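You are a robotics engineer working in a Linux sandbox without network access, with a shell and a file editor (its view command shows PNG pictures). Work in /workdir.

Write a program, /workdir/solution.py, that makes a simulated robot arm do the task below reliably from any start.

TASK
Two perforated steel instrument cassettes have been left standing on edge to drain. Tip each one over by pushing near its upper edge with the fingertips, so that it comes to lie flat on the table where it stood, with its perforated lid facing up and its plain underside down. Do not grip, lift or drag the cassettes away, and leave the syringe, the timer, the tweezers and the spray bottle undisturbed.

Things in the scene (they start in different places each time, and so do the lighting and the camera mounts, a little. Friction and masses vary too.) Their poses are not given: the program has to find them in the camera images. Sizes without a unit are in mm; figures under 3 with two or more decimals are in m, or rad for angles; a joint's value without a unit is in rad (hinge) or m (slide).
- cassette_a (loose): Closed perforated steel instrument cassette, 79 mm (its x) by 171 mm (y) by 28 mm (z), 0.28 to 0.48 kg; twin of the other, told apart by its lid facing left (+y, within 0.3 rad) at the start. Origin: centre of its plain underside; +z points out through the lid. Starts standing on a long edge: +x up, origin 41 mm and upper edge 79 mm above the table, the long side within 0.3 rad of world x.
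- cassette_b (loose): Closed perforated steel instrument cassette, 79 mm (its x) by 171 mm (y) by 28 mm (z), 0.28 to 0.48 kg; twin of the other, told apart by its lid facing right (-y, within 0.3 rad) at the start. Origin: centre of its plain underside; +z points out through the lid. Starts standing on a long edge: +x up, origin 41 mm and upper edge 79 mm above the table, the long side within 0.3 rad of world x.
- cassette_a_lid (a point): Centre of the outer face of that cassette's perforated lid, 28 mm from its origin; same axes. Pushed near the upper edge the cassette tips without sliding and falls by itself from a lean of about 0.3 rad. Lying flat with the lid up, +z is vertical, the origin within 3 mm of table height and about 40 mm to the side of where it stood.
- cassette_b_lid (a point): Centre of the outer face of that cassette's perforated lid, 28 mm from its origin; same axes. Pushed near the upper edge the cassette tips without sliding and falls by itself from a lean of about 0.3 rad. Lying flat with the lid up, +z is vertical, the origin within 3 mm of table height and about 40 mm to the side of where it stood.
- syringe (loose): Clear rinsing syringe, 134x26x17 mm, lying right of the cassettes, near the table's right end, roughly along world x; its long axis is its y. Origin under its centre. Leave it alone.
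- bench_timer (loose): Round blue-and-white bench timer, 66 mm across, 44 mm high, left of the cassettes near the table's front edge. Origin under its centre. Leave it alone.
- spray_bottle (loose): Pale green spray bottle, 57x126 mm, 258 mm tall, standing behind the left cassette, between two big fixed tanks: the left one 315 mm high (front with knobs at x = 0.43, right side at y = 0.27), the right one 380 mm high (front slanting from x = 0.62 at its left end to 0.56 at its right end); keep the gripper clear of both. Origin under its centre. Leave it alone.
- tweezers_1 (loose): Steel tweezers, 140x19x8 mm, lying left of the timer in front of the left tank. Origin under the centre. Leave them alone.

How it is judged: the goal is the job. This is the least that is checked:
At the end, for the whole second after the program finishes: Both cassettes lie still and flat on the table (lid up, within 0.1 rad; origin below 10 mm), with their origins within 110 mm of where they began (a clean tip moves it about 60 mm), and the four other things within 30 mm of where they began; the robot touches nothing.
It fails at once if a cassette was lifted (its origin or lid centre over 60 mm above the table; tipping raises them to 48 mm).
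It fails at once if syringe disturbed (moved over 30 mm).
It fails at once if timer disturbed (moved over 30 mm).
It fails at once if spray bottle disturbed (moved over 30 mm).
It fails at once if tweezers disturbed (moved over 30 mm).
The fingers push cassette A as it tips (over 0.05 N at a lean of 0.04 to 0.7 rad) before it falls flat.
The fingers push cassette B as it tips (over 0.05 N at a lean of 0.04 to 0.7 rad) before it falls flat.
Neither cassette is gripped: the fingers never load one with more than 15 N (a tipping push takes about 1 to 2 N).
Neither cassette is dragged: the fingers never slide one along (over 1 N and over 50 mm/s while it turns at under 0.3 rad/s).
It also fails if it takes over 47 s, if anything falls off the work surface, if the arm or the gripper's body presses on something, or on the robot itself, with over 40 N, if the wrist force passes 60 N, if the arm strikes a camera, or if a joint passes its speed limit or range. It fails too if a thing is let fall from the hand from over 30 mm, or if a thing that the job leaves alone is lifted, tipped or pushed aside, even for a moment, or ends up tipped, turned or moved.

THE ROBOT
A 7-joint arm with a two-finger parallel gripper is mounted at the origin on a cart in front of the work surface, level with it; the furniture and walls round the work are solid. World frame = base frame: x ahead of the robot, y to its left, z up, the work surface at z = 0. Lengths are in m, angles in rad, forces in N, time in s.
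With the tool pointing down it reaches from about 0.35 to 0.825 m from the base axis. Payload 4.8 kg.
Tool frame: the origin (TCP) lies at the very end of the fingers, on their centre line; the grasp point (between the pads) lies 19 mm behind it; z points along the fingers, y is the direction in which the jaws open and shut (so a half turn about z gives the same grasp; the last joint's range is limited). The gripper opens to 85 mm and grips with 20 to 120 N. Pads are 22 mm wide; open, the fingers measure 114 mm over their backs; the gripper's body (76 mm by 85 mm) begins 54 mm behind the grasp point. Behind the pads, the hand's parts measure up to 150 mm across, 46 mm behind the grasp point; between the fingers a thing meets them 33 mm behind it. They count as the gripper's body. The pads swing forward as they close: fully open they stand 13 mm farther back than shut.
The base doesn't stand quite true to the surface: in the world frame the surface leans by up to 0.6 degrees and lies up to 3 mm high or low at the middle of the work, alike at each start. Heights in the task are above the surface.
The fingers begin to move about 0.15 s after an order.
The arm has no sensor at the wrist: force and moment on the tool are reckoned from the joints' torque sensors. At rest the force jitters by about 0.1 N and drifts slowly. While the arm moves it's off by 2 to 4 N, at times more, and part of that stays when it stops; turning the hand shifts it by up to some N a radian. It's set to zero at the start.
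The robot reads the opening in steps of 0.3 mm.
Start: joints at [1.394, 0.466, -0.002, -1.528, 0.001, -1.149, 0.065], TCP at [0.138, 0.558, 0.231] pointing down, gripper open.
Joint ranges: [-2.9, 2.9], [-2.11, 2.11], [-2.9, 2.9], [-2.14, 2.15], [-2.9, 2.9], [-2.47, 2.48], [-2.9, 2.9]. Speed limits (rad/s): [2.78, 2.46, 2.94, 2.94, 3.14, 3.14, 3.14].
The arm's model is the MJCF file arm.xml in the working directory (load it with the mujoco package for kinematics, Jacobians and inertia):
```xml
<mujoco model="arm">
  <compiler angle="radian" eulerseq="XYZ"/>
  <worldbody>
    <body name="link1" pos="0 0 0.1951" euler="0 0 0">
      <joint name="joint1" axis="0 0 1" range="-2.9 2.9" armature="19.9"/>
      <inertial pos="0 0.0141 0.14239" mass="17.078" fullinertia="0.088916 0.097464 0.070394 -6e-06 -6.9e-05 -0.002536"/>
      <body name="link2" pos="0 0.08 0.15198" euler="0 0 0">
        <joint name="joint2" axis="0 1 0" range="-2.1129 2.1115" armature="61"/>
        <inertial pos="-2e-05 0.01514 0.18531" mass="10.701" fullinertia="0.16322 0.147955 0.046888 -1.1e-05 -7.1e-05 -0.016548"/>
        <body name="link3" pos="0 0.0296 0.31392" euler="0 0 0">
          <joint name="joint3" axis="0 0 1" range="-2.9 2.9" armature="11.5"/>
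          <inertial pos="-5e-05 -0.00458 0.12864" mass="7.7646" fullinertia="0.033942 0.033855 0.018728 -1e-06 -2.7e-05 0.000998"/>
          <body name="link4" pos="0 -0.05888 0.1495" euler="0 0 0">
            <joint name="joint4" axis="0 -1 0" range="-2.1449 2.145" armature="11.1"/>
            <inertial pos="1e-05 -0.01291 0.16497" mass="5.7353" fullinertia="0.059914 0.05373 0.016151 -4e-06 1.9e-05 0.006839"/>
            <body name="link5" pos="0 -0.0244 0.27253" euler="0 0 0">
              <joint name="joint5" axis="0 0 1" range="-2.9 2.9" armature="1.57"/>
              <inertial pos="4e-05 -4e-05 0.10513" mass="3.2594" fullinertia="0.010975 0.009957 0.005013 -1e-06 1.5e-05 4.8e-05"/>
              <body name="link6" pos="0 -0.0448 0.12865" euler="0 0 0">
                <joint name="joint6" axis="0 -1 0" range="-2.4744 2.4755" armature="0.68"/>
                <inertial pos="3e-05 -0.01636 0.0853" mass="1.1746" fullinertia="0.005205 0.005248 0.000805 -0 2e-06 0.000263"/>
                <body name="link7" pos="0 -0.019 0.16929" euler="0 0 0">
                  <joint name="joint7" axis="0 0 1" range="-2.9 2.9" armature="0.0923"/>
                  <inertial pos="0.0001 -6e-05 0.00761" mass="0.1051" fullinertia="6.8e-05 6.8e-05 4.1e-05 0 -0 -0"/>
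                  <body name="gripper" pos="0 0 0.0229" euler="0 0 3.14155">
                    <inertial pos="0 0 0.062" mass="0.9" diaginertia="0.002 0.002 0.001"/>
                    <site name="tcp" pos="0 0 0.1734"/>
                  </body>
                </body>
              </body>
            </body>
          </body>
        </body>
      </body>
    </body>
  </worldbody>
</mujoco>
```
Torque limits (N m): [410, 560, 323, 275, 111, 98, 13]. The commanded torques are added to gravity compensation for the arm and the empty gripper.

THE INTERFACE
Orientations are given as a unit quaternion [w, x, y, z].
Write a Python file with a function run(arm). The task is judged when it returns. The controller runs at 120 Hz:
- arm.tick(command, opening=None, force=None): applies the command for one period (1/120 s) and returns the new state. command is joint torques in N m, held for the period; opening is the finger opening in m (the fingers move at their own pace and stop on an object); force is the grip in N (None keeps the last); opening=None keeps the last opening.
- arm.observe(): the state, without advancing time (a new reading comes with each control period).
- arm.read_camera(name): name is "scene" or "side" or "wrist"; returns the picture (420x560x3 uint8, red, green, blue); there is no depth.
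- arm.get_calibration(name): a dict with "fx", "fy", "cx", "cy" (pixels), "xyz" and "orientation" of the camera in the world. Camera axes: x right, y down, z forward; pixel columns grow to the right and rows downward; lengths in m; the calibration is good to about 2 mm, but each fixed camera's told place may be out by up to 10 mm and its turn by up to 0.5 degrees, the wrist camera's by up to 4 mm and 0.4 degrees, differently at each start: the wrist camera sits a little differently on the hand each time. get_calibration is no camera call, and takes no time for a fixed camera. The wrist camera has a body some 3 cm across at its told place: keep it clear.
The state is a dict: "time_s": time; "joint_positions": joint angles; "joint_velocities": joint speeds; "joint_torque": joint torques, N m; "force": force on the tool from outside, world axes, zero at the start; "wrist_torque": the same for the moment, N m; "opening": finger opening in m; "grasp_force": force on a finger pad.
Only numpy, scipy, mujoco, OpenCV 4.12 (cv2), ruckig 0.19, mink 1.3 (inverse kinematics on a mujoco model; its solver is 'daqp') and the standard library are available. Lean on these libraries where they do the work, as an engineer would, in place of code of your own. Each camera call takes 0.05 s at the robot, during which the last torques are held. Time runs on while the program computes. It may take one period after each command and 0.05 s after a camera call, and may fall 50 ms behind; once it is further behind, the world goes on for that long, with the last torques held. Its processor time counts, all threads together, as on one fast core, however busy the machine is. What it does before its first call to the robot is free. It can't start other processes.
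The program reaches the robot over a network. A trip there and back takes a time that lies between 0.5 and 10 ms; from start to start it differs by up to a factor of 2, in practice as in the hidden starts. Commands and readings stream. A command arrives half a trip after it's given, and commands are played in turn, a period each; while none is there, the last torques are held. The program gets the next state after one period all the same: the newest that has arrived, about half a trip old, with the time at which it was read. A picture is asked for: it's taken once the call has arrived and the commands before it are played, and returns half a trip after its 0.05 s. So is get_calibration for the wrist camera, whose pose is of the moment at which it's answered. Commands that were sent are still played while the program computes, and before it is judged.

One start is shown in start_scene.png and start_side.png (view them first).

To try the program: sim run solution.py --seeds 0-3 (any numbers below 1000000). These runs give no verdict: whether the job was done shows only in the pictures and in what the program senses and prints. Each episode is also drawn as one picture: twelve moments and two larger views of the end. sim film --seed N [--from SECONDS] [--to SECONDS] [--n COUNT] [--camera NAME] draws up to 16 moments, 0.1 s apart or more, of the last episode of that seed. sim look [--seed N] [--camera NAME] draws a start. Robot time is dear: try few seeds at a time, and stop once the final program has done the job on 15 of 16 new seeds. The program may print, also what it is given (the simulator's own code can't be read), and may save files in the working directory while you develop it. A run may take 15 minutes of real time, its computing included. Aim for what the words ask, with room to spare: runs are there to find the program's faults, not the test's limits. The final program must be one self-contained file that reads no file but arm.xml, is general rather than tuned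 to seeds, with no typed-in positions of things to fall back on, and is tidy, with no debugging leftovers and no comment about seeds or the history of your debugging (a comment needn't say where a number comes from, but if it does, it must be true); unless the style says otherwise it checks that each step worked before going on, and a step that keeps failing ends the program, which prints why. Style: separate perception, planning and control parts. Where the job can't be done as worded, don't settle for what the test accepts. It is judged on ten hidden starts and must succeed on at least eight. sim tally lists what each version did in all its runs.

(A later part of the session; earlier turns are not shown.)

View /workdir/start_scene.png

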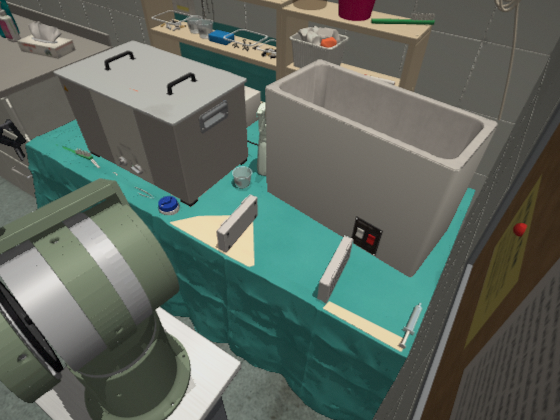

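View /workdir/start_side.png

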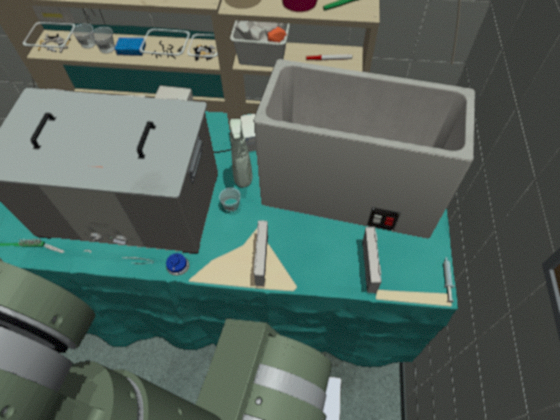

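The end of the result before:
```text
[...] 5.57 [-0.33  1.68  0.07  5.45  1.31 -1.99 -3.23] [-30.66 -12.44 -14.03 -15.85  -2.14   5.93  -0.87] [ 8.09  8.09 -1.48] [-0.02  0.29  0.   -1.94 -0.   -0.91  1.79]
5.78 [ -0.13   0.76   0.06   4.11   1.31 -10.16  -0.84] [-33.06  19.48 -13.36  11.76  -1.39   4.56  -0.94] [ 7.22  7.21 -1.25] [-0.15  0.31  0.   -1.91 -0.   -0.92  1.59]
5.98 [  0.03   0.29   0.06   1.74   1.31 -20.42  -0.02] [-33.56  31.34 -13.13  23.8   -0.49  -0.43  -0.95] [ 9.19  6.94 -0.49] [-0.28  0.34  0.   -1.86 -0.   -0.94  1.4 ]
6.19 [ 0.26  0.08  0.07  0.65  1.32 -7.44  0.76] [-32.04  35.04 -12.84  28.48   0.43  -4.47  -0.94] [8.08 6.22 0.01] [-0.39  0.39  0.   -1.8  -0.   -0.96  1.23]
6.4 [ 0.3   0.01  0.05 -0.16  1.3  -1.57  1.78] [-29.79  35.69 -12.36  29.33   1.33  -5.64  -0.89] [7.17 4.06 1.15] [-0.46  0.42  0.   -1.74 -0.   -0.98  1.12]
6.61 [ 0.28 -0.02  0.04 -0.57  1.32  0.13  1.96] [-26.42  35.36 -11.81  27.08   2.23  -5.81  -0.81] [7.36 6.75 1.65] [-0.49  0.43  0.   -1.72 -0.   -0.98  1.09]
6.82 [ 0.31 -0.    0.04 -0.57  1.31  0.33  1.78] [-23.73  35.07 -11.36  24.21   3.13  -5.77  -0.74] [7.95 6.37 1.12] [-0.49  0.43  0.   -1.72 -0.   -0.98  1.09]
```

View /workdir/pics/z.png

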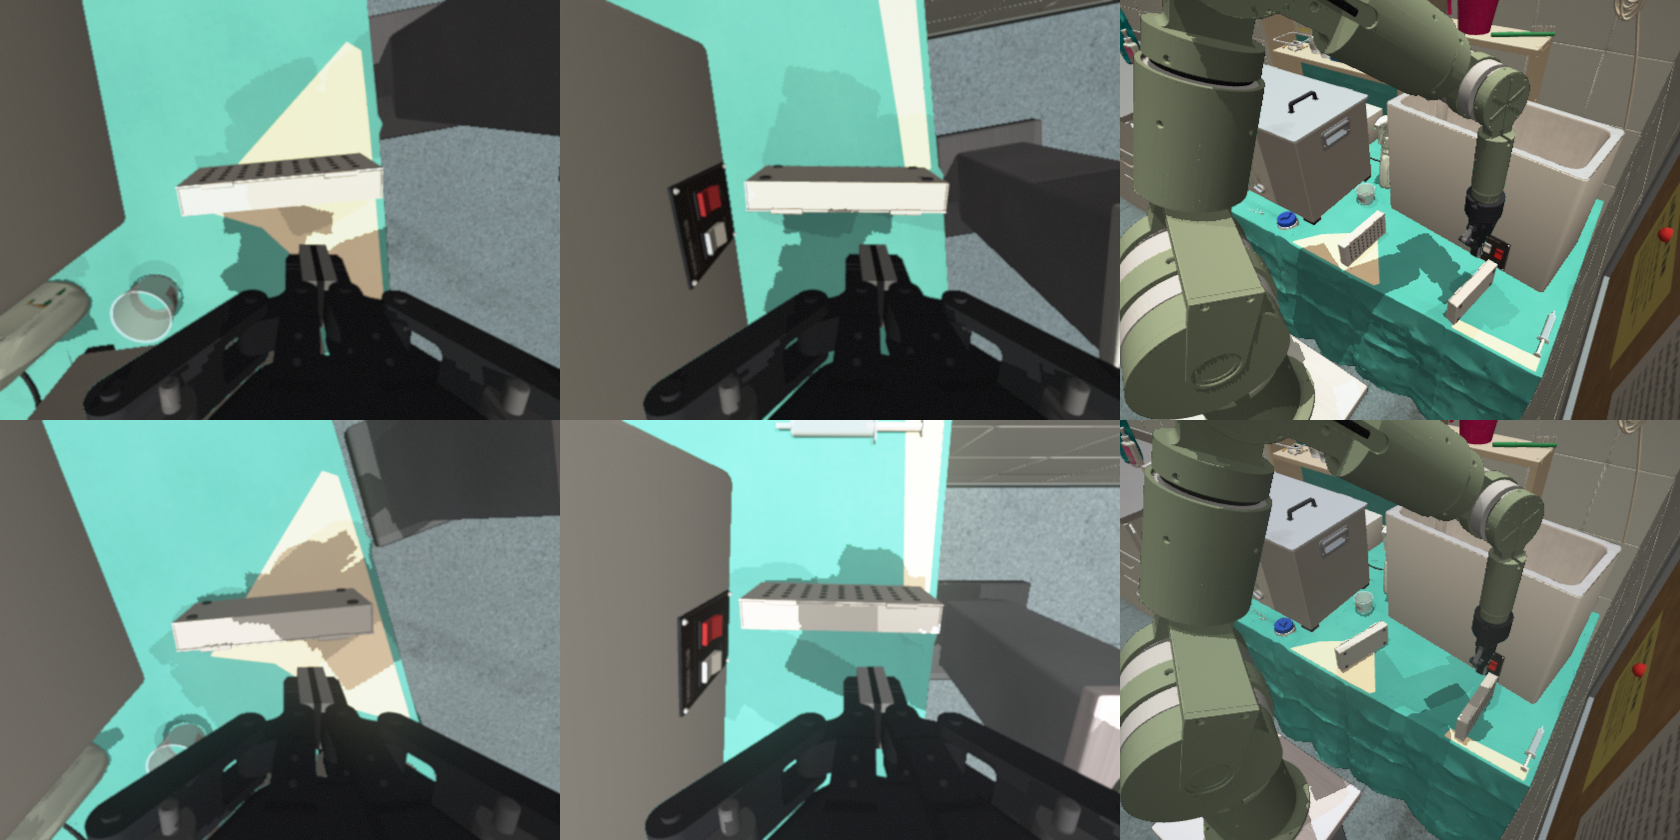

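```bash
cd /workdir; cat > solution.py <<'E'
"""Tip two standing instrument cassettes over so that they lie flat, lid up.

The fixed cameras find the cassettes roughly. The wrist camera then measures each one and
sees which face is the lid. The closed fingertips push the lid just below its upper edge,
following the arc on which it tips, and the wrist camera checks how it came to lie.
"""
import itertools
from dataclasses import dataclass

import cv2
import mink
import mujoco
import numpy as np
import ruckig
from scipy.interpolate import CubicSpline
from scipy.spatial.transform import Rotation

LENGTH, WIDTH, THICKNESS = 0.171, 0.079, 0.028
STANDING = np.array([LENGTH, THICKNESS, WIDTH])
LYING = np.array([LENGTH, WIDTH, THICKNESS])
LEFT, RIGHT = 1, -1


class Failure(Exception):
    """A step could not be done; the message says why."""


@dataclass
class Box:
    """A cassette on the table. Its own axes: x along it, y to its left, z up from the table."""
    pose: np.ndarray  # x, y, yaw
    size: np.ndarray
    score: float = 0.0

    def to_world(self, points):
        return place(self.pose[None], np.atleast_2d(points))[0]


def place(poses, points):
    """World positions (n, m, 3) of m box points for n poses (x, y, yaw)."""
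    x, y, yaw = poses.T[:, :, None]
    u, v, w = points.T
    cos, sin = np.cos(yaw), np.sin(yaw)
    return np.stack(np.broadcast_arrays(x + cos * u - sin * v, y + sin * u + cos * v, w), axis=-1)


# ------------------------------------------------------------------------------ perception

SEARCH_X, SEARCH_Y = (0.32, 0.60), (-0.42, 0.28)  # the free table in front of the tanks
MAX_YAW = 0.36
MIN_FIT = 0.40          # outline score from which a cassette counts as seen
MIN_PERFORATION = 0.035  # hole contrast from which a face counts as the lid


class View:
    """A picture with the calibration of the camera that took it."""

    def __init__(self, image, calibration):
        self.image = image.astype(np.float32)
        self.origin = np.asarray(calibration["xyz"], float)
        self.axes = Rotation.from_quat(np.roll(calibration["orientation"], -1)).as_matrix()
        self.focal = np.array([calibration["fx"], calibration["fy"]])
        self.centre = np.array([calibration["cx"], calibration["cy"]])

    def project(self, points):
        local = (points - self.origin) @ self.axes
        return local[..., :2] / local[..., 2:] * self.focal + self.centre

    def colours(self, pixels):
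        return cv2.remap(self.image, pixels.astype(np.float32), None, cv2.INTER_LINEAR,
                         borderMode=cv2.BORDER_REPLICATE)


def bright_bars(view, count):
    """Poses of the pale bars, at the height of a standing cassette's top, that stand out most."""
    cell = 0.002
    xs, ys = np.arange(*SEARCH_X, cell), np.arange(*SEARCH_Y, cell)
    margin = 50
    x, y = np.meshgrid(*(a[0] + cell * np.arange(-margin, len(a) + margin) for a in (xs, ys)))
    rgb = view.colours(view.project(np.dstack([x, y, np.full_like(x, WIDTH)])))
    paleness = 2 * rgb.min(axis=2) - rgb.max(axis=2)
    u, v = np.meshgrid(*[cell * np.arange(-margin, margin + 1)] * 2)
    yaws = np.linspace(-MAX_YAW, MAX_YAW, 13)
    contrast = []
    for yaw in yaws:
        along, across = u * np.cos(yaw) + v * np.sin(yaw), v * np.cos(yaw) - u * np.sin(yaw)
        bar = ((abs(along) < LENGTH / 2) & (abs(across) < 0.4 * THICKNESS)).astype(np.float32)
        mean = cv2.filter2D(paleness, -1, bar / bar.sum())
        beside = np.maximum(*(np.roll(mean, side * round(THICKNESS / cell), axis=0)
                              for side in (LEFT, RIGHT)))
        contrast.append((mean - beside)[margin:-margin, margin:-margin])
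    best, best_yaw = np.max(contrast, axis=0), np.argmax(contrast, axis=0)
    poses = []
    for _ in range(count):
        row, column = np.unravel_index(best.argmax(), best.shape)
        poses.append(np.array([xs[column], ys[row], yaws[best_yaw[row, column]]]))
        best[abs(ys - ys[row]) < 0.06] = -np.inf
    return poses


def visible_outline(view, box):
    """Box points on the edges that the camera sees, those edges' normals in the picture,
    and box points on the faces that it sees."""
    half, middle = box.size / 2, np.array([0, 0, box.size[2] / 2])
    eye = Rotation.from_euler("z", -box.pose[2]).apply(view.origin - box.to_world(middle)[0])
    edges, directions, faces = [], [], []
    for axis in range(3):
        i, j = (axis + 1) % 3, (axis + 2) % 3
        count = max(3, round(box.size[axis] / 0.012))
        for a, b in itertools.product((-1, 1), repeat=2):
            if a * eye[i] > half[i] or b * eye[j] > half[j]:
                points = np.empty((count, 3))
                points[:, axis] = (2 * np.arange(count) + 1 - count) / count * half[axis]
                points[:, [i, j]] = a * half[i], b * half[j]
                edges.extend(points + middle)
                directions.extend([np.eye(3)[axis]] * count)
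        if abs(eye[axis]) > half[axis]:
            points = np.empty((16, 3))
            points[:, axis] = np.sign(eye[axis]) * half[axis]
            points[:, [i, j]] = list(itertools.product(np.linspace(-0.8, 0.8, 4), repeat=2))
            points[:, [i, j]] *= half[[i, j]]
            faces.extend(points + middle)
    edges = np.array(edges)
    tangents = (view.project(box.to_world(edges + 0.001 * np.array(directions)))
                - view.project(box.to_world(edges)))
    normals = tangents[:, ::-1] * [1, -1] / np.linalg.norm(tangents, axis=1, keepdims=True)
    return edges, normals, np.array(faces)


def outline_scores(view, box, poses, tolerance):
    """For poses near the box's: contrast across its edges (0 to 1), less its share of cloth colour."""
    edges, normals, faces = visible_outline(view, box)
    distance = np.linalg.norm(view.origin - box.to_world([0, 0, box.size[2]])[0])
    offsets = normals * max(1.2, tolerance * view.focal[0] / distance)
    pixels = view.project(place(poses, edges))
    step = np.linalg.norm(view.colours(pixels + offsets) - view.colours(pixels - offsets), axis=2)
    red, green, _ = np.moveaxis(view.colours(view.project(place(poses, faces))), 2, 0)
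    cloth = np.clip((green - red) / (green + 1) / 0.15 - 0.5, 0, 1)
    return (step / (step + 30)).mean(axis=1) - 0.5 * cloth.mean(axis=1)


def fit_box(view, guess, reach, turn):
    """The box that fits the picture best within reach (m) and turn (rad) of a guess."""
    box = guess
    for step in (0.004, 0.0015, 0.0005):
        yaw_step = step / (0.6 * LENGTH)
        grids = [size * np.arange(-round(span / size), round(span / size) + 1)
                 for span, size in ((reach, step), (reach, step), (turn, yaw_step))]
        poses = box.pose + np.stack(np.meshgrid(*grids), axis=-1).reshape(-1, 3)
        scores = outline_scores(view, box, poses, 0.75 * step)
        box = Box(poses[scores.argmax()], box.size, float(scores.max()))
        reach, turn = 1.25 * step, 1.25 * yaw_step
    return box


def find_cassettes(views):
    """The two standing cassettes on which the fixed cameras agree, left one first."""
    guesses = []
    for pose in itertools.chain(*(bright_bars(view, 4) for view in views)):
        if all(np.linalg.norm((pose - other)[:2]) > 0.02 for other in guesses):
            guesses.append(pose)
    candidates = []
    for pose in guesses:
        fits = [fit_box(view, Box(pose, STANDING), 0.024, 0.12) for view in views]
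        candidates.append(Box(np.mean([fit.pose for fit in fits], axis=0), STANDING,
                              np.mean([fit.score for fit in fits])))
    found = []
    for box in sorted(candidates, key=lambda box: -box.score):
        if box.score > MIN_FIT and all(abs(box.pose[1] - o.pose[1]) > 0.1 for o in found):
            found.append(box)
    return sorted(found[:2], key=lambda box: -box.pose[1])


def perforation(view, box):
    """How much small dark spots darken the middle of a broad face: the right-hand face of a
    standing box or the top of a lying one. The underside's feet are outside this area."""
    along, across = np.meshgrid(np.arange(-0.055, 0.055, 0.001), np.arange(-0.022, 0.022, 0.001))
    if box.size is STANDING:
        points = np.dstack([along, np.full_like(along, RIGHT * THICKNESS / 2), WIDTH / 2 + across])
    else:
        points = np.dstack([along, across, np.full_like(along, THICKNESS)])
    pixels = view.project(box.to_world(points.reshape(-1, 3))).reshape(*along.shape, 2)
    grey = cv2.GaussianBlur(view.colours(pixels).mean(axis=2), (0, 0), 1.0)
    filled = cv2.morphologyEx(grey, cv2.MORPH_CLOSE, np.ones((1, 13), np.uint8))
    return float(np.mean(1 - (grey + 1) / (filled + 1)))


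# -------------------------------------------------------------------------------- planning
# A tool pose is (x, y, z, heading): fingers straight down, heading being the direction of the
# tool's x axis, on which side the wrist camera sits.

TRANSIT_HEIGHT, TRANSIT_RADIUS = 0.39, 0.40  # over the left tank and short of the right one
LOOK_HEIGHT = 0.18
CLEAR_HEIGHT = WIDTH + 0.04
PUSH_HEIGHT = WIDTH - 0.013
PAD_HALF_WIDTH = 0.011
STANDOFF = 0.02
FINAL_LEAN = 0.55       # well past the 0.3 rad from which a cassette falls by itself
TANK_CLEARANCE = 0.10   # from the tool's axis; the hand is up to 75 mm wide on either side
TRAVEL_SPEED, APPROACH_SPEED, PUSH_SPEED = 0.35, 0.10, 0.025
JOINT_SPEED = 1.2


def hand_heading(box):
    """Jaws along the cassette and the camera on its right, away from both tanks."""
    return box.pose[2] + RIGHT * np.pi / 2


def farthest_x(y):
    """How far ahead the tool may go in front of the right tank."""
    return np.interp(y, [-0.42, 0.08], [0.56, 0.62]) - TANK_CLEARANCE


def look_pose(box):
    """The tool pose from which the wrist camera sees a cassette's top and right-hand side."""
    x, y, _ = box.pose
    return np.array([min(x, farthest_x(y)), y, LOOK_HEIGHT, hand_heading(box)])


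def transit_path(start, goal):
    """From the start beside the table, up and round the left tank's corner to above the goal."""
    bearings = np.linspace(np.arctan2(start[1], start[0]), np.arctan2(goal[1], goal[0]), 5)
    headings = np.linspace(start[3], goal[3], 5)
    radii = TRANSIT_RADIUS + np.array([0.5, 0, 0, 0]) * (np.hypot(*start[:2]) - TRANSIT_RADIUS)
    return np.column_stack([radii * np.cos(bearings[1:]), radii * np.sin(bearings[1:]),
                            np.full(4, TRANSIT_HEIGHT), headings[1:]])


def push_path(box, lid_side):
    """Tool poses from just short of the lid, along the arc that the touched spot describes as
    the cassette turns about the lower edge of its underside."""
    lean = np.linspace(0, FINAL_LEAN, 7)
    across = THICKNESS * np.cos(lean) - PUSH_HEIGHT * np.sin(lean) - THICKNESS / 2 + PAD_HALF_WIDTH
    height = THICKNESS * np.sin(lean) + PUSH_HEIGHT * np.cos(lean)
    across = np.append(across[0] + STANDOFF * np.array([1, 2 / 3, 1 / 3]), across)
    height = np.append([PUSH_HEIGHT] * 3, height)
    points = np.column_stack([np.zeros_like(across), lid_side * across, height])
    x, y, _ = box.to_world(points).T
    points[:, 0] = -max(0.0, np.max(x - farthest_x(y)))
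    return np.column_stack([box.to_world(points), np.full(len(points), hand_heading(box))])


def landing_place(box, lid_side):
    """Where a standing cassette lies after a clean tip."""
    x, y, _ = box.to_world([0, -lid_side * (THICKNESS + WIDTH) / 2, 0])[0]
    return Box(np.array([x, y, box.pose[2]]), LYING)


def at_height(pose, z):
    return np.array([pose[0], pose[1], z, pose[3]])


class MotionPlanner:
    """Turns tool poses into timed joint trajectories."""

    def __init__(self, model):
        self.configuration = mink.Configuration(model)
        self.tool_task = mink.FrameTask("tcp", "site", position_cost=1.0, orientation_cost=0.5)
        self.elbow_task = mink.PostureTask(model, cost=[0, 0, 0.05, 0, 0, 0, 0])
        self.elbow_task.set_target(np.zeros(model.nq))
        self.limits = [mink.ConfigurationLimit(model, min_distance_from_limits=0.04)]

    def tool_pose(self, joints):
        self.configuration.update(joints)
        frame = self.configuration.get_transform_frame_to_world("tcp", "site")
        x_axis = frame.rotation().as_matrix()[:, 0]
        return np.append(frame.translation(), np.arctan2(x_axis[1], x_axis[0]))

    def joints_for(self, pose, near):
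        down = mink.SO3.from_z_radians(pose[3]) @ mink.SO3.from_x_radians(np.pi)
        self.tool_task.set_target(mink.SE3.from_rotation_and_translation(down, pose[:3]))
        self.configuration.update(near)
        for _ in range(30):
            step = mink.solve_ik(self.configuration, [self.tool_task, self.elbow_task], 1.0,
                                 "daqp", damping=1e-6, limits=self.limits)
            self.configuration.integrate_inplace(step, 1.0)
            if np.abs(step).max() < 1e-3:
                break
        if np.linalg.norm(self.tool_task.compute_error(self.configuration)[:3]) > 0.003:
            raise Failure(f"the tool cannot reach {np.round(pose, 3)}")
        return self.configuration.q.copy()

    def trajectory(self, start, poses, speed):
        """Joint positions, speeds and accelerations, one row per control period, for a smooth
        move through the poses at up to the given tool speed."""
        poses = np.vstack([self.tool_pose(start), poses])
        lengths = np.linalg.norm(np.diff(poses, axis=0) * [1, 1, 1, 0.1], axis=1)
        knots = np.append(0, np.cumsum(np.maximum(lengths, 1e-4)))
        stations = np.linspace(0, knots[-1], max(8, round(knots[-1] / 0.04)))
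        joints = [start]
        for pose in CubicSpline(knots, poses)(stations[1:]):
            joints.append(self.joints_for(pose, joints[-1]))
        path = CubicSpline(stations, joints)

        request, profile = ruckig.InputParameter(1), ruckig.Trajectory(1)
        request.current_position, request.target_position = [0.0], [knots[-1]]
        request.max_velocity = [min(speed, JOINT_SPEED / np.abs(path(stations, 1)).max())]
        request.max_acceleration, request.max_jerk = [0.6], [3.0]
        ruckig.Ruckig(1).calculate(request, profile)
        times = np.arange(0, profile.duration + SETTLING_TIME, PERIOD).clip(max=profile.duration)
        s, rate, gain = np.array([profile.at_time(t) for t in times]).transpose(1, 0, 2)
        s = s[:, 0]
        return path(s), path(s, 1) * rate, path(s, 2) * rate ** 2 + path(s, 1) * gain


# --------------------------------------------------------------------------------- control

PERIOD = 1 / 120
SETTLING_TIME = 0.15
TORQUE_LIMITS = 0.8 * np.array([410, 560, 323, 275, 111, 98, 13])
JOINT_FRICTION = np.array([19.0, 27.0, 10.0, 20.0, 5.0, 4.5, 0.7])  # N m
BANDWIDTH = np.array([22, 22, 22, 22, 26, 30, 30])                  # rad/s
INTEGRAL_RATE = 4.0
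FORCE_GUARD = 25.0      # N of change within a move
GRIP_FORCE = 20.0


class Controller:
    """Computed-torque tracking of joint trajectories, with the fingers shut."""

    def __init__(self, arm, model):
        self.arm, self.model, self.data = arm, model, mujoco.MjData(model)
        model.opt.gravity[:] = 0  # the robot compensates gravity itself
        self.rest()

    def joints(self):
        return np.array(self.arm.observe()["joint_positions"])

    def tick(self, torque):
        self.state = self.arm.tick(np.clip(torque, -TORQUE_LIMITS, TORQUE_LIMITS),
                                   opening=0.0, force=GRIP_FORCE)

    def rest(self):
        """Leave the arm to its joints' friction, which holds it while the program looks or plans."""
        for _ in range(8):
            self.tick(np.zeros(self.model.nv))

    def follow(self, trajectory):
        integral, torque = np.zeros(self.model.nv), np.zeros(self.model.nv)
        self.tick(torque)
        initial_force = np.array(self.state["force"])
        for position, velocity, acceleration in zip(*trajectory):
            error = position - self.state["joint_positions"]
            integral += error * PERIOD
            wanted = (acceleration + BANDWIDTH ** 2 * (error + INTEGRAL_RATE * integral)
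                      + 1.6 * BANDWIDTH * (velocity - self.state["joint_velocities"]))
            self.data.qpos[:], self.data.qvel[:] = self.state["joint_positions"], velocity
            mujoco.mj_forward(self.model, self.data)
            mujoco.mj_mulM(self.model, self.data, torque, wanted)
            self.tick(torque + self.data.qfrc_bias + JOINT_FRICTION * np.tanh(velocity / 0.005))
            if np.linalg.norm(self.state["force"] - initial_force) > FORCE_GUARD:
                self.rest()
                raise Failure("the hand met an unexpected force")
        self.rest()


# ------------------------------------------------------------------------------------ task

ATTEMPTS = 3
MAX_MOVE_ERROR = 0.005
LAST_PUSH_TIME = 38.0   # s; a later push could not be finished and checked in the time allowed


class Job:
    """The steps of the task, each checked before the next."""

    def __init__(self, arm):
        model = mujoco.MjModel.from_xml_path("arm.xml")
        self.arm = arm
        self.planner = MotionPlanner(model)
        self.controller = Controller(arm, model)

    def view(self, camera):
        return View(self.arm.read_camera(camera), self.arm.get_calibration(camera))

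    def tool_pose(self):
        return self.planner.tool_pose(self.controller.joints())

    def move(self, poses, speed=TRAVEL_SPEED):
        poses = np.atleast_2d(poses)
        for _ in range(ATTEMPTS):
            self.controller.follow(self.planner.trajectory(self.controller.joints(), poses, speed))
            poses = poses[-1:]
            if np.linalg.norm((self.tool_pose() - poses[0])[:3]) < MAX_MOVE_ERROR:
                return
        raise Failure(f"the tool did not arrive at {np.round(poses[0], 3)}")

    def survey(self):
        for _ in range(ATTEMPTS):
            boxes = find_cassettes([self.view("scene"), self.view("side")])
            if len(boxes) == 2:
                return boxes
        raise Failure("the fixed cameras do not show two standing cassettes")

    def inspect(self, box):
        """Measure a standing cassette from above; also returns the side that its lid is on."""
        for attempt in range(ATTEMPTS):
            self.move(at_height(look_pose(box), LOOK_HEIGHT + 0.02 * attempt))
            view = self.view("wrist")
            fit = fit_box(view, box, 0.032 + 0.012 * attempt, 0.16)
            if fit.score > MIN_FIT:
                return fit, RIGHT if perforation(view, fit) > MIN_PERFORATION else LEFT
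        raise Failure("the wrist camera does not show a standing cassette where one should be")

    def identify(self, boxes):
        """Both cassettes with their lid sides, which have to be opposite."""
        for _ in range(ATTEMPTS):
            boxes, sides = zip(*(self.inspect(box) for box in boxes))
            if sides[0] != sides[1]:
                return list(zip(boxes, sides))
        raise Failure("cannot tell which cassette has its lid on which side")

    def push(self, box, lid_side):
        path = push_path(box, lid_side)
        self.move(at_height(path[0], CLEAR_HEIGHT))
        self.move(path[0], APPROACH_SPEED)
        self.move(path[1:], PUSH_SPEED)
        self.move(at_height(path[-1], CLEAR_HEIGHT))

    def lies_lid_up(self, expected):
        self.move(look_pose(expected))
        view = self.view("wrist")
        fit = fit_box(view, expected, 0.028, 0.2)
        return fit.score > MIN_FIT and perforation(view, fit) > MIN_PERFORATION

    def tip(self, box, lid_side):
        name = "A" if lid_side == LEFT else "B"
        for _ in range(ATTEMPTS):
            if self.arm.observe()["time_s"] > LAST_PUSH_TIME:
                raise Failure(f"no time is left to push cassette {name}")
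            self.push(box, lid_side)
            if self.lies_lid_up(landing_place(box, lid_side)):
                print(f"cassette {name} lies flat, lid up")
                return
            print(f"cassette {name} is not seen lying lid up; looking whether it still stands")
            box, _ = self.inspect(box)
        raise Failure(f"cassette {name} did not fall in {ATTEMPTS} pushes")

    def do(self):
        boxes = self.survey()
        self.move(transit_path(self.tool_pose(), look_pose(boxes[0])))
        for box, lid_side in reversed(self.identify(boxes)):
            self.tip(box, lid_side)


def run(arm):
    try:
        Job(arm).do()
    except Failure as reason:
        print(f"stopped: {reason}")
E
cat > off.py <<'E'
import glob,pickle,time
from solution import *
import solution as S
np.set_printoptions(precision=3,suppress=True,linewidth=200)
def draw(v,b):
    im=v.image.astype(np.uint8).copy()
    e,_,_=visible_outline(v,b)
    for p in v.project(b.to_world(e)): cv2.circle(im,tuple(np.round(p*8).astype(int)),8,(255,0,0),-1,cv2.LINE_AA,3)
    return im
if __name__=="__main__":
  ims=[]
  for f in sorted(glob.glob('d/[pc]*.pkl')):
    d=pickle.load(open(f,'rb'));vs=[View(*d[n]) for n in('scene','side')]
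    t=time.process_time();bs=find_cassettes(vs);print(f,round(time.process_time()-t,2),[(b.pose,round(b.score,2)) for b in bs])
    for v in vs:
        for p in bright_bars(v,4):
            fs=[fit_box(w,Box(p,STANDING),.024,.12) for w in vs];print('    ',p,[(x.pose,round(x.score,2)) for x in fs])
    if 'w0' in d:
        r=[]
        for i,b in enumerate(bs):
            v=View(*d['w%d'%i]);t=time.process_time();x=fit_box(v,b,.032,.16);print('  W',x,perforation(v,x),time.process_time()-t);r.append(draw(v,x))
            for s in(1,-1):
                y=fit_box(v,landing_place(x,s),.028,.2);print('     lying?',y.score,perforation(v,y))
        ims.append(np.hstack(r))
  cv2.imwrite('pics/z.png',np.vstack(ims)[...,::-1])
E
python off.py
```

View /workdir/pics/z.png

```text
d/c101869.pkl 0.39 [(array([ 0.465,  0.084, -0.067]), np.float64(0.72)), (array([ 0.463, -0.256, -0.185]), np.float64(0.68))]
     [ 0.458 -0.26  -0.18 ] [(array([ 0.463, -0.256, -0.161]), 0.7), (array([ 0.463, -0.256, -0.209]), 0.66)]
     [ 0.464  0.082 -0.06 ] [(array([ 0.464,  0.082, -0.079]), 0.75), (array([ 0.466,  0.087, -0.055]), 0.69)]
     [0.402 0.012 0.18 ] [(array([0.433, 0.043, 0.263]), 0.31), (array([0.429, 0.042, 0.326]), 0.16)]
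     [ 0.406  0.244 -0.3  ] [(array([ 0.437,  0.242, -0.242]), 0.03), (array([ 0.436,  0.217, -0.285]), -0.1)]
     [ 0.458 -0.252 -0.18 ] [(array([ 0.463, -0.256, -0.161]), 0.7), (array([ 0.463, -0.256, -0.209]), 0.66)]
     [ 0.47   0.092 -0.12 ] [(array([ 0.464,  0.082, -0.076]), 0.75), (array([ 0.466,  0.087, -0.062]), 0.69)]
     [ 0.41  -0.412 -0.06 ] [(array([ 0.439, -0.425,  0.115]), -0.06), (array([ 0.437, -0.437, -0.235]), 0.17)]
     [ 0.598  0.198 -0.18 ] [(array([ 0.604,  0.225, -0.117]), 0.07), (array([ 0.592,  0.229, -0.36 ]), -0.11)]
  W Box(pose=array([ 0.464,  0.081, -0.101]), size=array([0.171, 0.028, 0.079]), score=0.597339391708374) 0.124820776283741 0.028691768000000062
     lying? 0.26654544472694397 0.0006723966216668487
     lying? 0.38098180294036865 0.0036220711190253496
  W Box(pose=array([ 0.457, -0.26 , -0.175]), size=array([0.171, 0.028, 0.079]), score=0.4744499921798706) 0.0038730285596102476 0.03114916999999995
     lying? 0.1340045928955078 0.0016702973516657948
     lying? 0.3027963638305664 0.005521101411432028
d/c99827.pkl 0.37 [(array([ 0.464,  0.08 , -0.254]), np.float64(0.68)), (array([ 0.456, -0.284, -0.024]), np.float64(0.67))]
     [ 0.454 -0.286  0.   ] [(array([ 0.456, -0.284, -0.005]), 0.74), (array([ 0.456, -0.283, -0.044]), 0.59)]
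     [ 0.464  0.08  -0.3  ] [(array([ 0.463,  0.082, -0.266]), 0.72), (array([ 0.465,  0.079, -0.242]), 0.63)]
     [ 0.39   0.256 -0.36 ] [(array([ 0.36 ,  0.284, -0.375]), 0.01), (array([ 0.405,  0.285, -0.224]), -0.15)]
     [ 0.47 -0.42  0.36] [(array([ 0.5  , -0.443,  0.438]), 0.03), (array([ 0.5  , -0.45 ,  0.326]), 0.12)]
     [ 0.454 -0.28  -0.06 ] [(array([ 0.456, -0.284, -0.006]), 0.74), (array([ 0.456, -0.283, -0.045]), 0.59)]
     [ 0.468  0.078 -0.24 ] [(array([ 0.463,  0.082, -0.269]), 0.72), (array([ 0.465,  0.079, -0.245]), 0.63)]
     [ 0.392 -0.41  -0.06 ] [(array([ 0.416, -0.432,  0.028]), -0.17), (array([ 0.369, -0.424,  0.057]), 0.08)]
     [0.568 0.184 0.18 ] [(array([0.553, 0.162, 0.351]), -0.01), (array([0.543, 0.154, 0.321]), -0.09)]
  W Box(pose=array([ 0.467,  0.079, -0.278]), size=array([0.171, 0.028, 0.079]), score=0.4293767213821411) 0.002456469228491187 0.031964598000000066
     lying? 0.11388340592384338 0.007489330600947142
     lying? 0.2745094895362854 0.008153722621500492
  W Box(pose=array([ 0.47 , -0.288, -0.019]), size=array([0.171, 0.028, 0.079]), score=0.4703829884529114) 0.09242268651723862 0.028609649000000292
     lying? 0.10725560784339905 0.00383779127150774
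     lying? 0.2826780676841736 0.0017565218731760979
d/p0_105818.pkl 0.35 [(array([ 0.458,  0.02 , -0.022]), np.float64(0.68)), (array([ 0.462, -0.252, -0.066]), np.float64(0.67))]
     [ 0.454 -0.254  0.   ] [(array([ 0.459, -0.249, -0.044]), 0.7), (array([ 0.465, -0.254, -0.088]), 0.64)]
     [0.456 0.02  0.   ] [(array([ 0.455,  0.021, -0.034]), 0.7), (array([ 0.462,  0.02 , -0.01 ]), 0.66)]
     [ 0.378  0.244 -0.3  ] [(array([ 0.364,  0.267, -0.281]), 0.05), (array([ 0.362,  0.215, -0.451]), -0.1)]
     [ 0.476 -0.42   0.36 ] [(array([ 0.479, -0.446,  0.521]), 0.07), (array([ 0.488, -0.451,  0.365]), 0.06)]
     [ 0.458 -0.25  -0.06 ] [(array([ 0.459, -0.249, -0.045]), 0.7), (array([ 0.465, -0.254, -0.089]), 0.64)]
     [0.464 0.018 0.   ] [(array([ 0.455,  0.021, -0.034]), 0.7), (array([ 0.462,  0.02 , -0.01 ]), 0.66)]
     [0.502 0.094 0.24 ] [(array([0.48 , 0.074, 0.347]), 0.13), (array([0.472, 0.08 , 0.386]), 0.12)]
     [0.598 0.186 0.06 ] [(array([ 0.576,  0.202, -0.013]), -0.09), (array([0.627, 0.185, 0.05 ]), -0.2)]
d/p1_92775.pkl 0.37 [(array([0.463, 0.096, 0.075]), np.float64(0.7)), (array([ 0.458, -0.254,  0.074]), np.float64(0.66))]
     [ 0.458 -0.256  0.12 ] [(array([ 0.459, -0.252,  0.086]), 0.67), (array([ 0.458, -0.256,  0.062]), 0.66)]
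     [0.468 0.098 0.06 ] [(array([0.466, 0.098, 0.075]), 0.71), (array([0.461, 0.094, 0.075]), 0.69)]
     [0.438 0.226 0.   ] [(array([ 0.454,  0.228, -0.024]), 0.15), (array([0.442, 0.254, 0.132]), 0.1)]
     [ 0.474 -0.42   0.36 ] [(array([ 0.459, -0.44 ,  0.462]), 0.02), (array([ 0.482, -0.446,  0.306]), 0.07)]
     [ 0.454 -0.252  0.06 ] [(array([ 0.459, -0.252,  0.089]), 0.67), (array([ 0.458, -0.256,  0.06 ]), 0.66)]
     [0.464 0.092 0.   ] [(array([0.466, 0.098, 0.073]), 0.71), (array([0.461, 0.094, 0.078]), 0.69)]
     [0.444 0.26  0.   ] [(array([0.451, 0.284, 0.136]), 0.14), (array([0.446, 0.276, 0.044]), 0.13)]
     [ 0.486 -0.404  0.3  ] [(array([ 0.503, -0.418,  0.393]), -0.04), (array([ 0.507, -0.432,  0.48 ]), 0.01)]
d/p2_110682.pkl 0.36 [(array([ 0.463,  0.055, -0.285]), np.float64(0.61)), (array([ 0.464, -0.225,  0.191]), np.float64(0.6))]
     [ 0.464 -0.234  0.18 ] [(array([ 0.468, -0.23 ,  0.204]), 0.64), (array([ 0.459, -0.22 ,  0.18 ]), 0.57)]
     [ 0.468  0.05  -0.3  ] [(array([ 0.468,  0.052, -0.3  ]), 0.64), (array([ 0.459,  0.058, -0.271]), 0.59)]
     [ 0.384  0.248 -0.3  ] [(array([ 0.368,  0.27 , -0.285]), 0.04), (array([ 0.414,  0.223, -0.217]), -0.14)]
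     [ 0.478 -0.42   0.36 ] [(array([ 0.481, -0.444,  0.472]), 0.07), (array([ 0.502, -0.443,  0.292]), 0.11)]
     [ 0.448 -0.216  0.12 ] [(array([ 0.469, -0.23 ,  0.198]), 0.64), (array([ 0.459, -0.22 ,  0.183]), 0.57)]
     [ 0.458  0.056 -0.3  ] [(array([ 0.468,  0.052, -0.3  ]), 0.64), (array([ 0.459,  0.058, -0.271]), 0.59)]
     [0.598 0.188 0.   ] [(array([ 0.58 ,  0.201, -0.034]), -0.09), (array([0.627, 0.183, 0.151]), -0.1)]
     [ 0.488 -0.392  0.24 ] [(array([ 0.517, -0.412,  0.313]), -0.08), (array([ 0.507, -0.42 ,  0.415]), 0.04)]
d/p3_116650.pkl 0.34 [(array([ 0.465,  0.065, -0.255]), np.float64(0.65)), (array([ 0.467, -0.239, -0.079]), np.float64(0.66))]
     [ 0.454 -0.244 -0.06 ] [(array([ 0.457, -0.241, -0.07 ]), 0.68), (array([ 0.477, -0.238, -0.089]), 0.64)]
     [ 0.458  0.06  -0.24 ] [(array([ 0.457,  0.063, -0.255]), 0.67), (array([ 0.473,  0.068, -0.255]), 0.63)]
     [0.43 0.24 0.  ] [(array([0.436, 0.234, 0.015]), 0.14), (array([0.459, 0.27 , 0.175]), 0.09)]
     [ 0.478 -0.414  0.36 ] [(array([ 0.476, -0.441,  0.487]), 0.14), (array([ 0.458, -0.445,  0.18 ]), 0.12)]
     [ 0.468 -0.234 -0.06 ] [(array([ 0.457, -0.241, -0.07 ]), 0.68), (array([ 0.477, -0.238, -0.089]), 0.64)]
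     [ 0.476  0.066 -0.24 ] [(array([ 0.457,  0.063, -0.255]), 0.67), (array([ 0.476,  0.068, -0.255]), 0.63)]
     [0.58  0.196 0.12 ] [(array([0.555, 0.171, 0.3  ]), -0.05), (array([0.572, 0.173, 0.3  ]), -0.09)]
     [ 0.518 -0.388  0.24 ] [(array([ 0.514, -0.405,  0.42 ]), 0.0), (array([ 0.529, -0.416,  0.415]), 0.04)]
```

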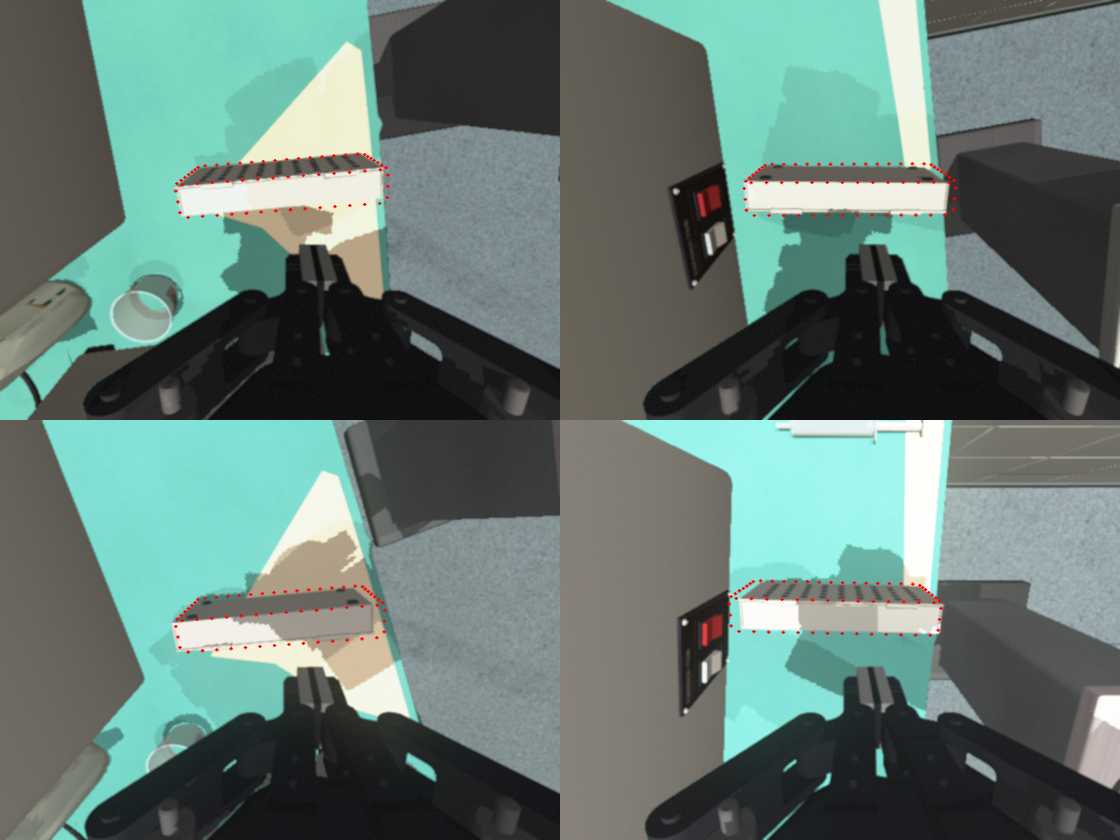

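```bash
cd /workdir; cat > sz.py <<'E'
from off import *
from scipy.optimize import differential_evolution as de
ims=[]
for f in sorted(glob.glob('d/c*.pkl')):
    d=pickle.load(open(f,'rb'));vs=[View(*d[n]) for n in('scene','side')]
    for i,b in enumerate(find_cassettes(vs)):
        v=View(*d['w%d'%i]);x=fit_box(v,b,.032,.16)
        def c(p):
            bb=Box(x.pose+p[:3],STANDING+p[3:]);return -outline_scores(v,bb,bb.pose[None],.0004)[0]
        r=de(c,[(-.008,.008),(-.004,.004),(-.03,.03),(-.014,.002),(-.006,.002),(-.012,.004)],maxiter=40,seed=0,polish=False)
        print(r.x*1000,r.fun,v.origin)
        ims.append(cv2.resize(d['w%d'%i][0][140:240,160:400],None,fx=4,fy=4,interpolation=cv2.INTER_CUBIC))
cv2.imwrite('pics/z.png',np.vstack(ims)[...,::-1])
E
python sz.py
```

View /workdir/pics/z.png

```text
[ 1.517 -0.452 18.121 -1.736 -1.764 -4.081] -0.773809552192688 [0.451 0.012 0.322]
[  4.18    1.633 -11.847  -1.41   -0.974 -10.5  ] -0.7908832430839539 [ 0.45  -0.335  0.322]
[ 6.887  0.059 18.379  0.246 -2.422 -9.763] -0.6790050268173218 [0.436 0.001 0.322]
[-4.895  0.49  -4.013 -3.925 -2.741 -3.641] -0.7431150674819946 [ 0.465 -0.361  0.322]
```

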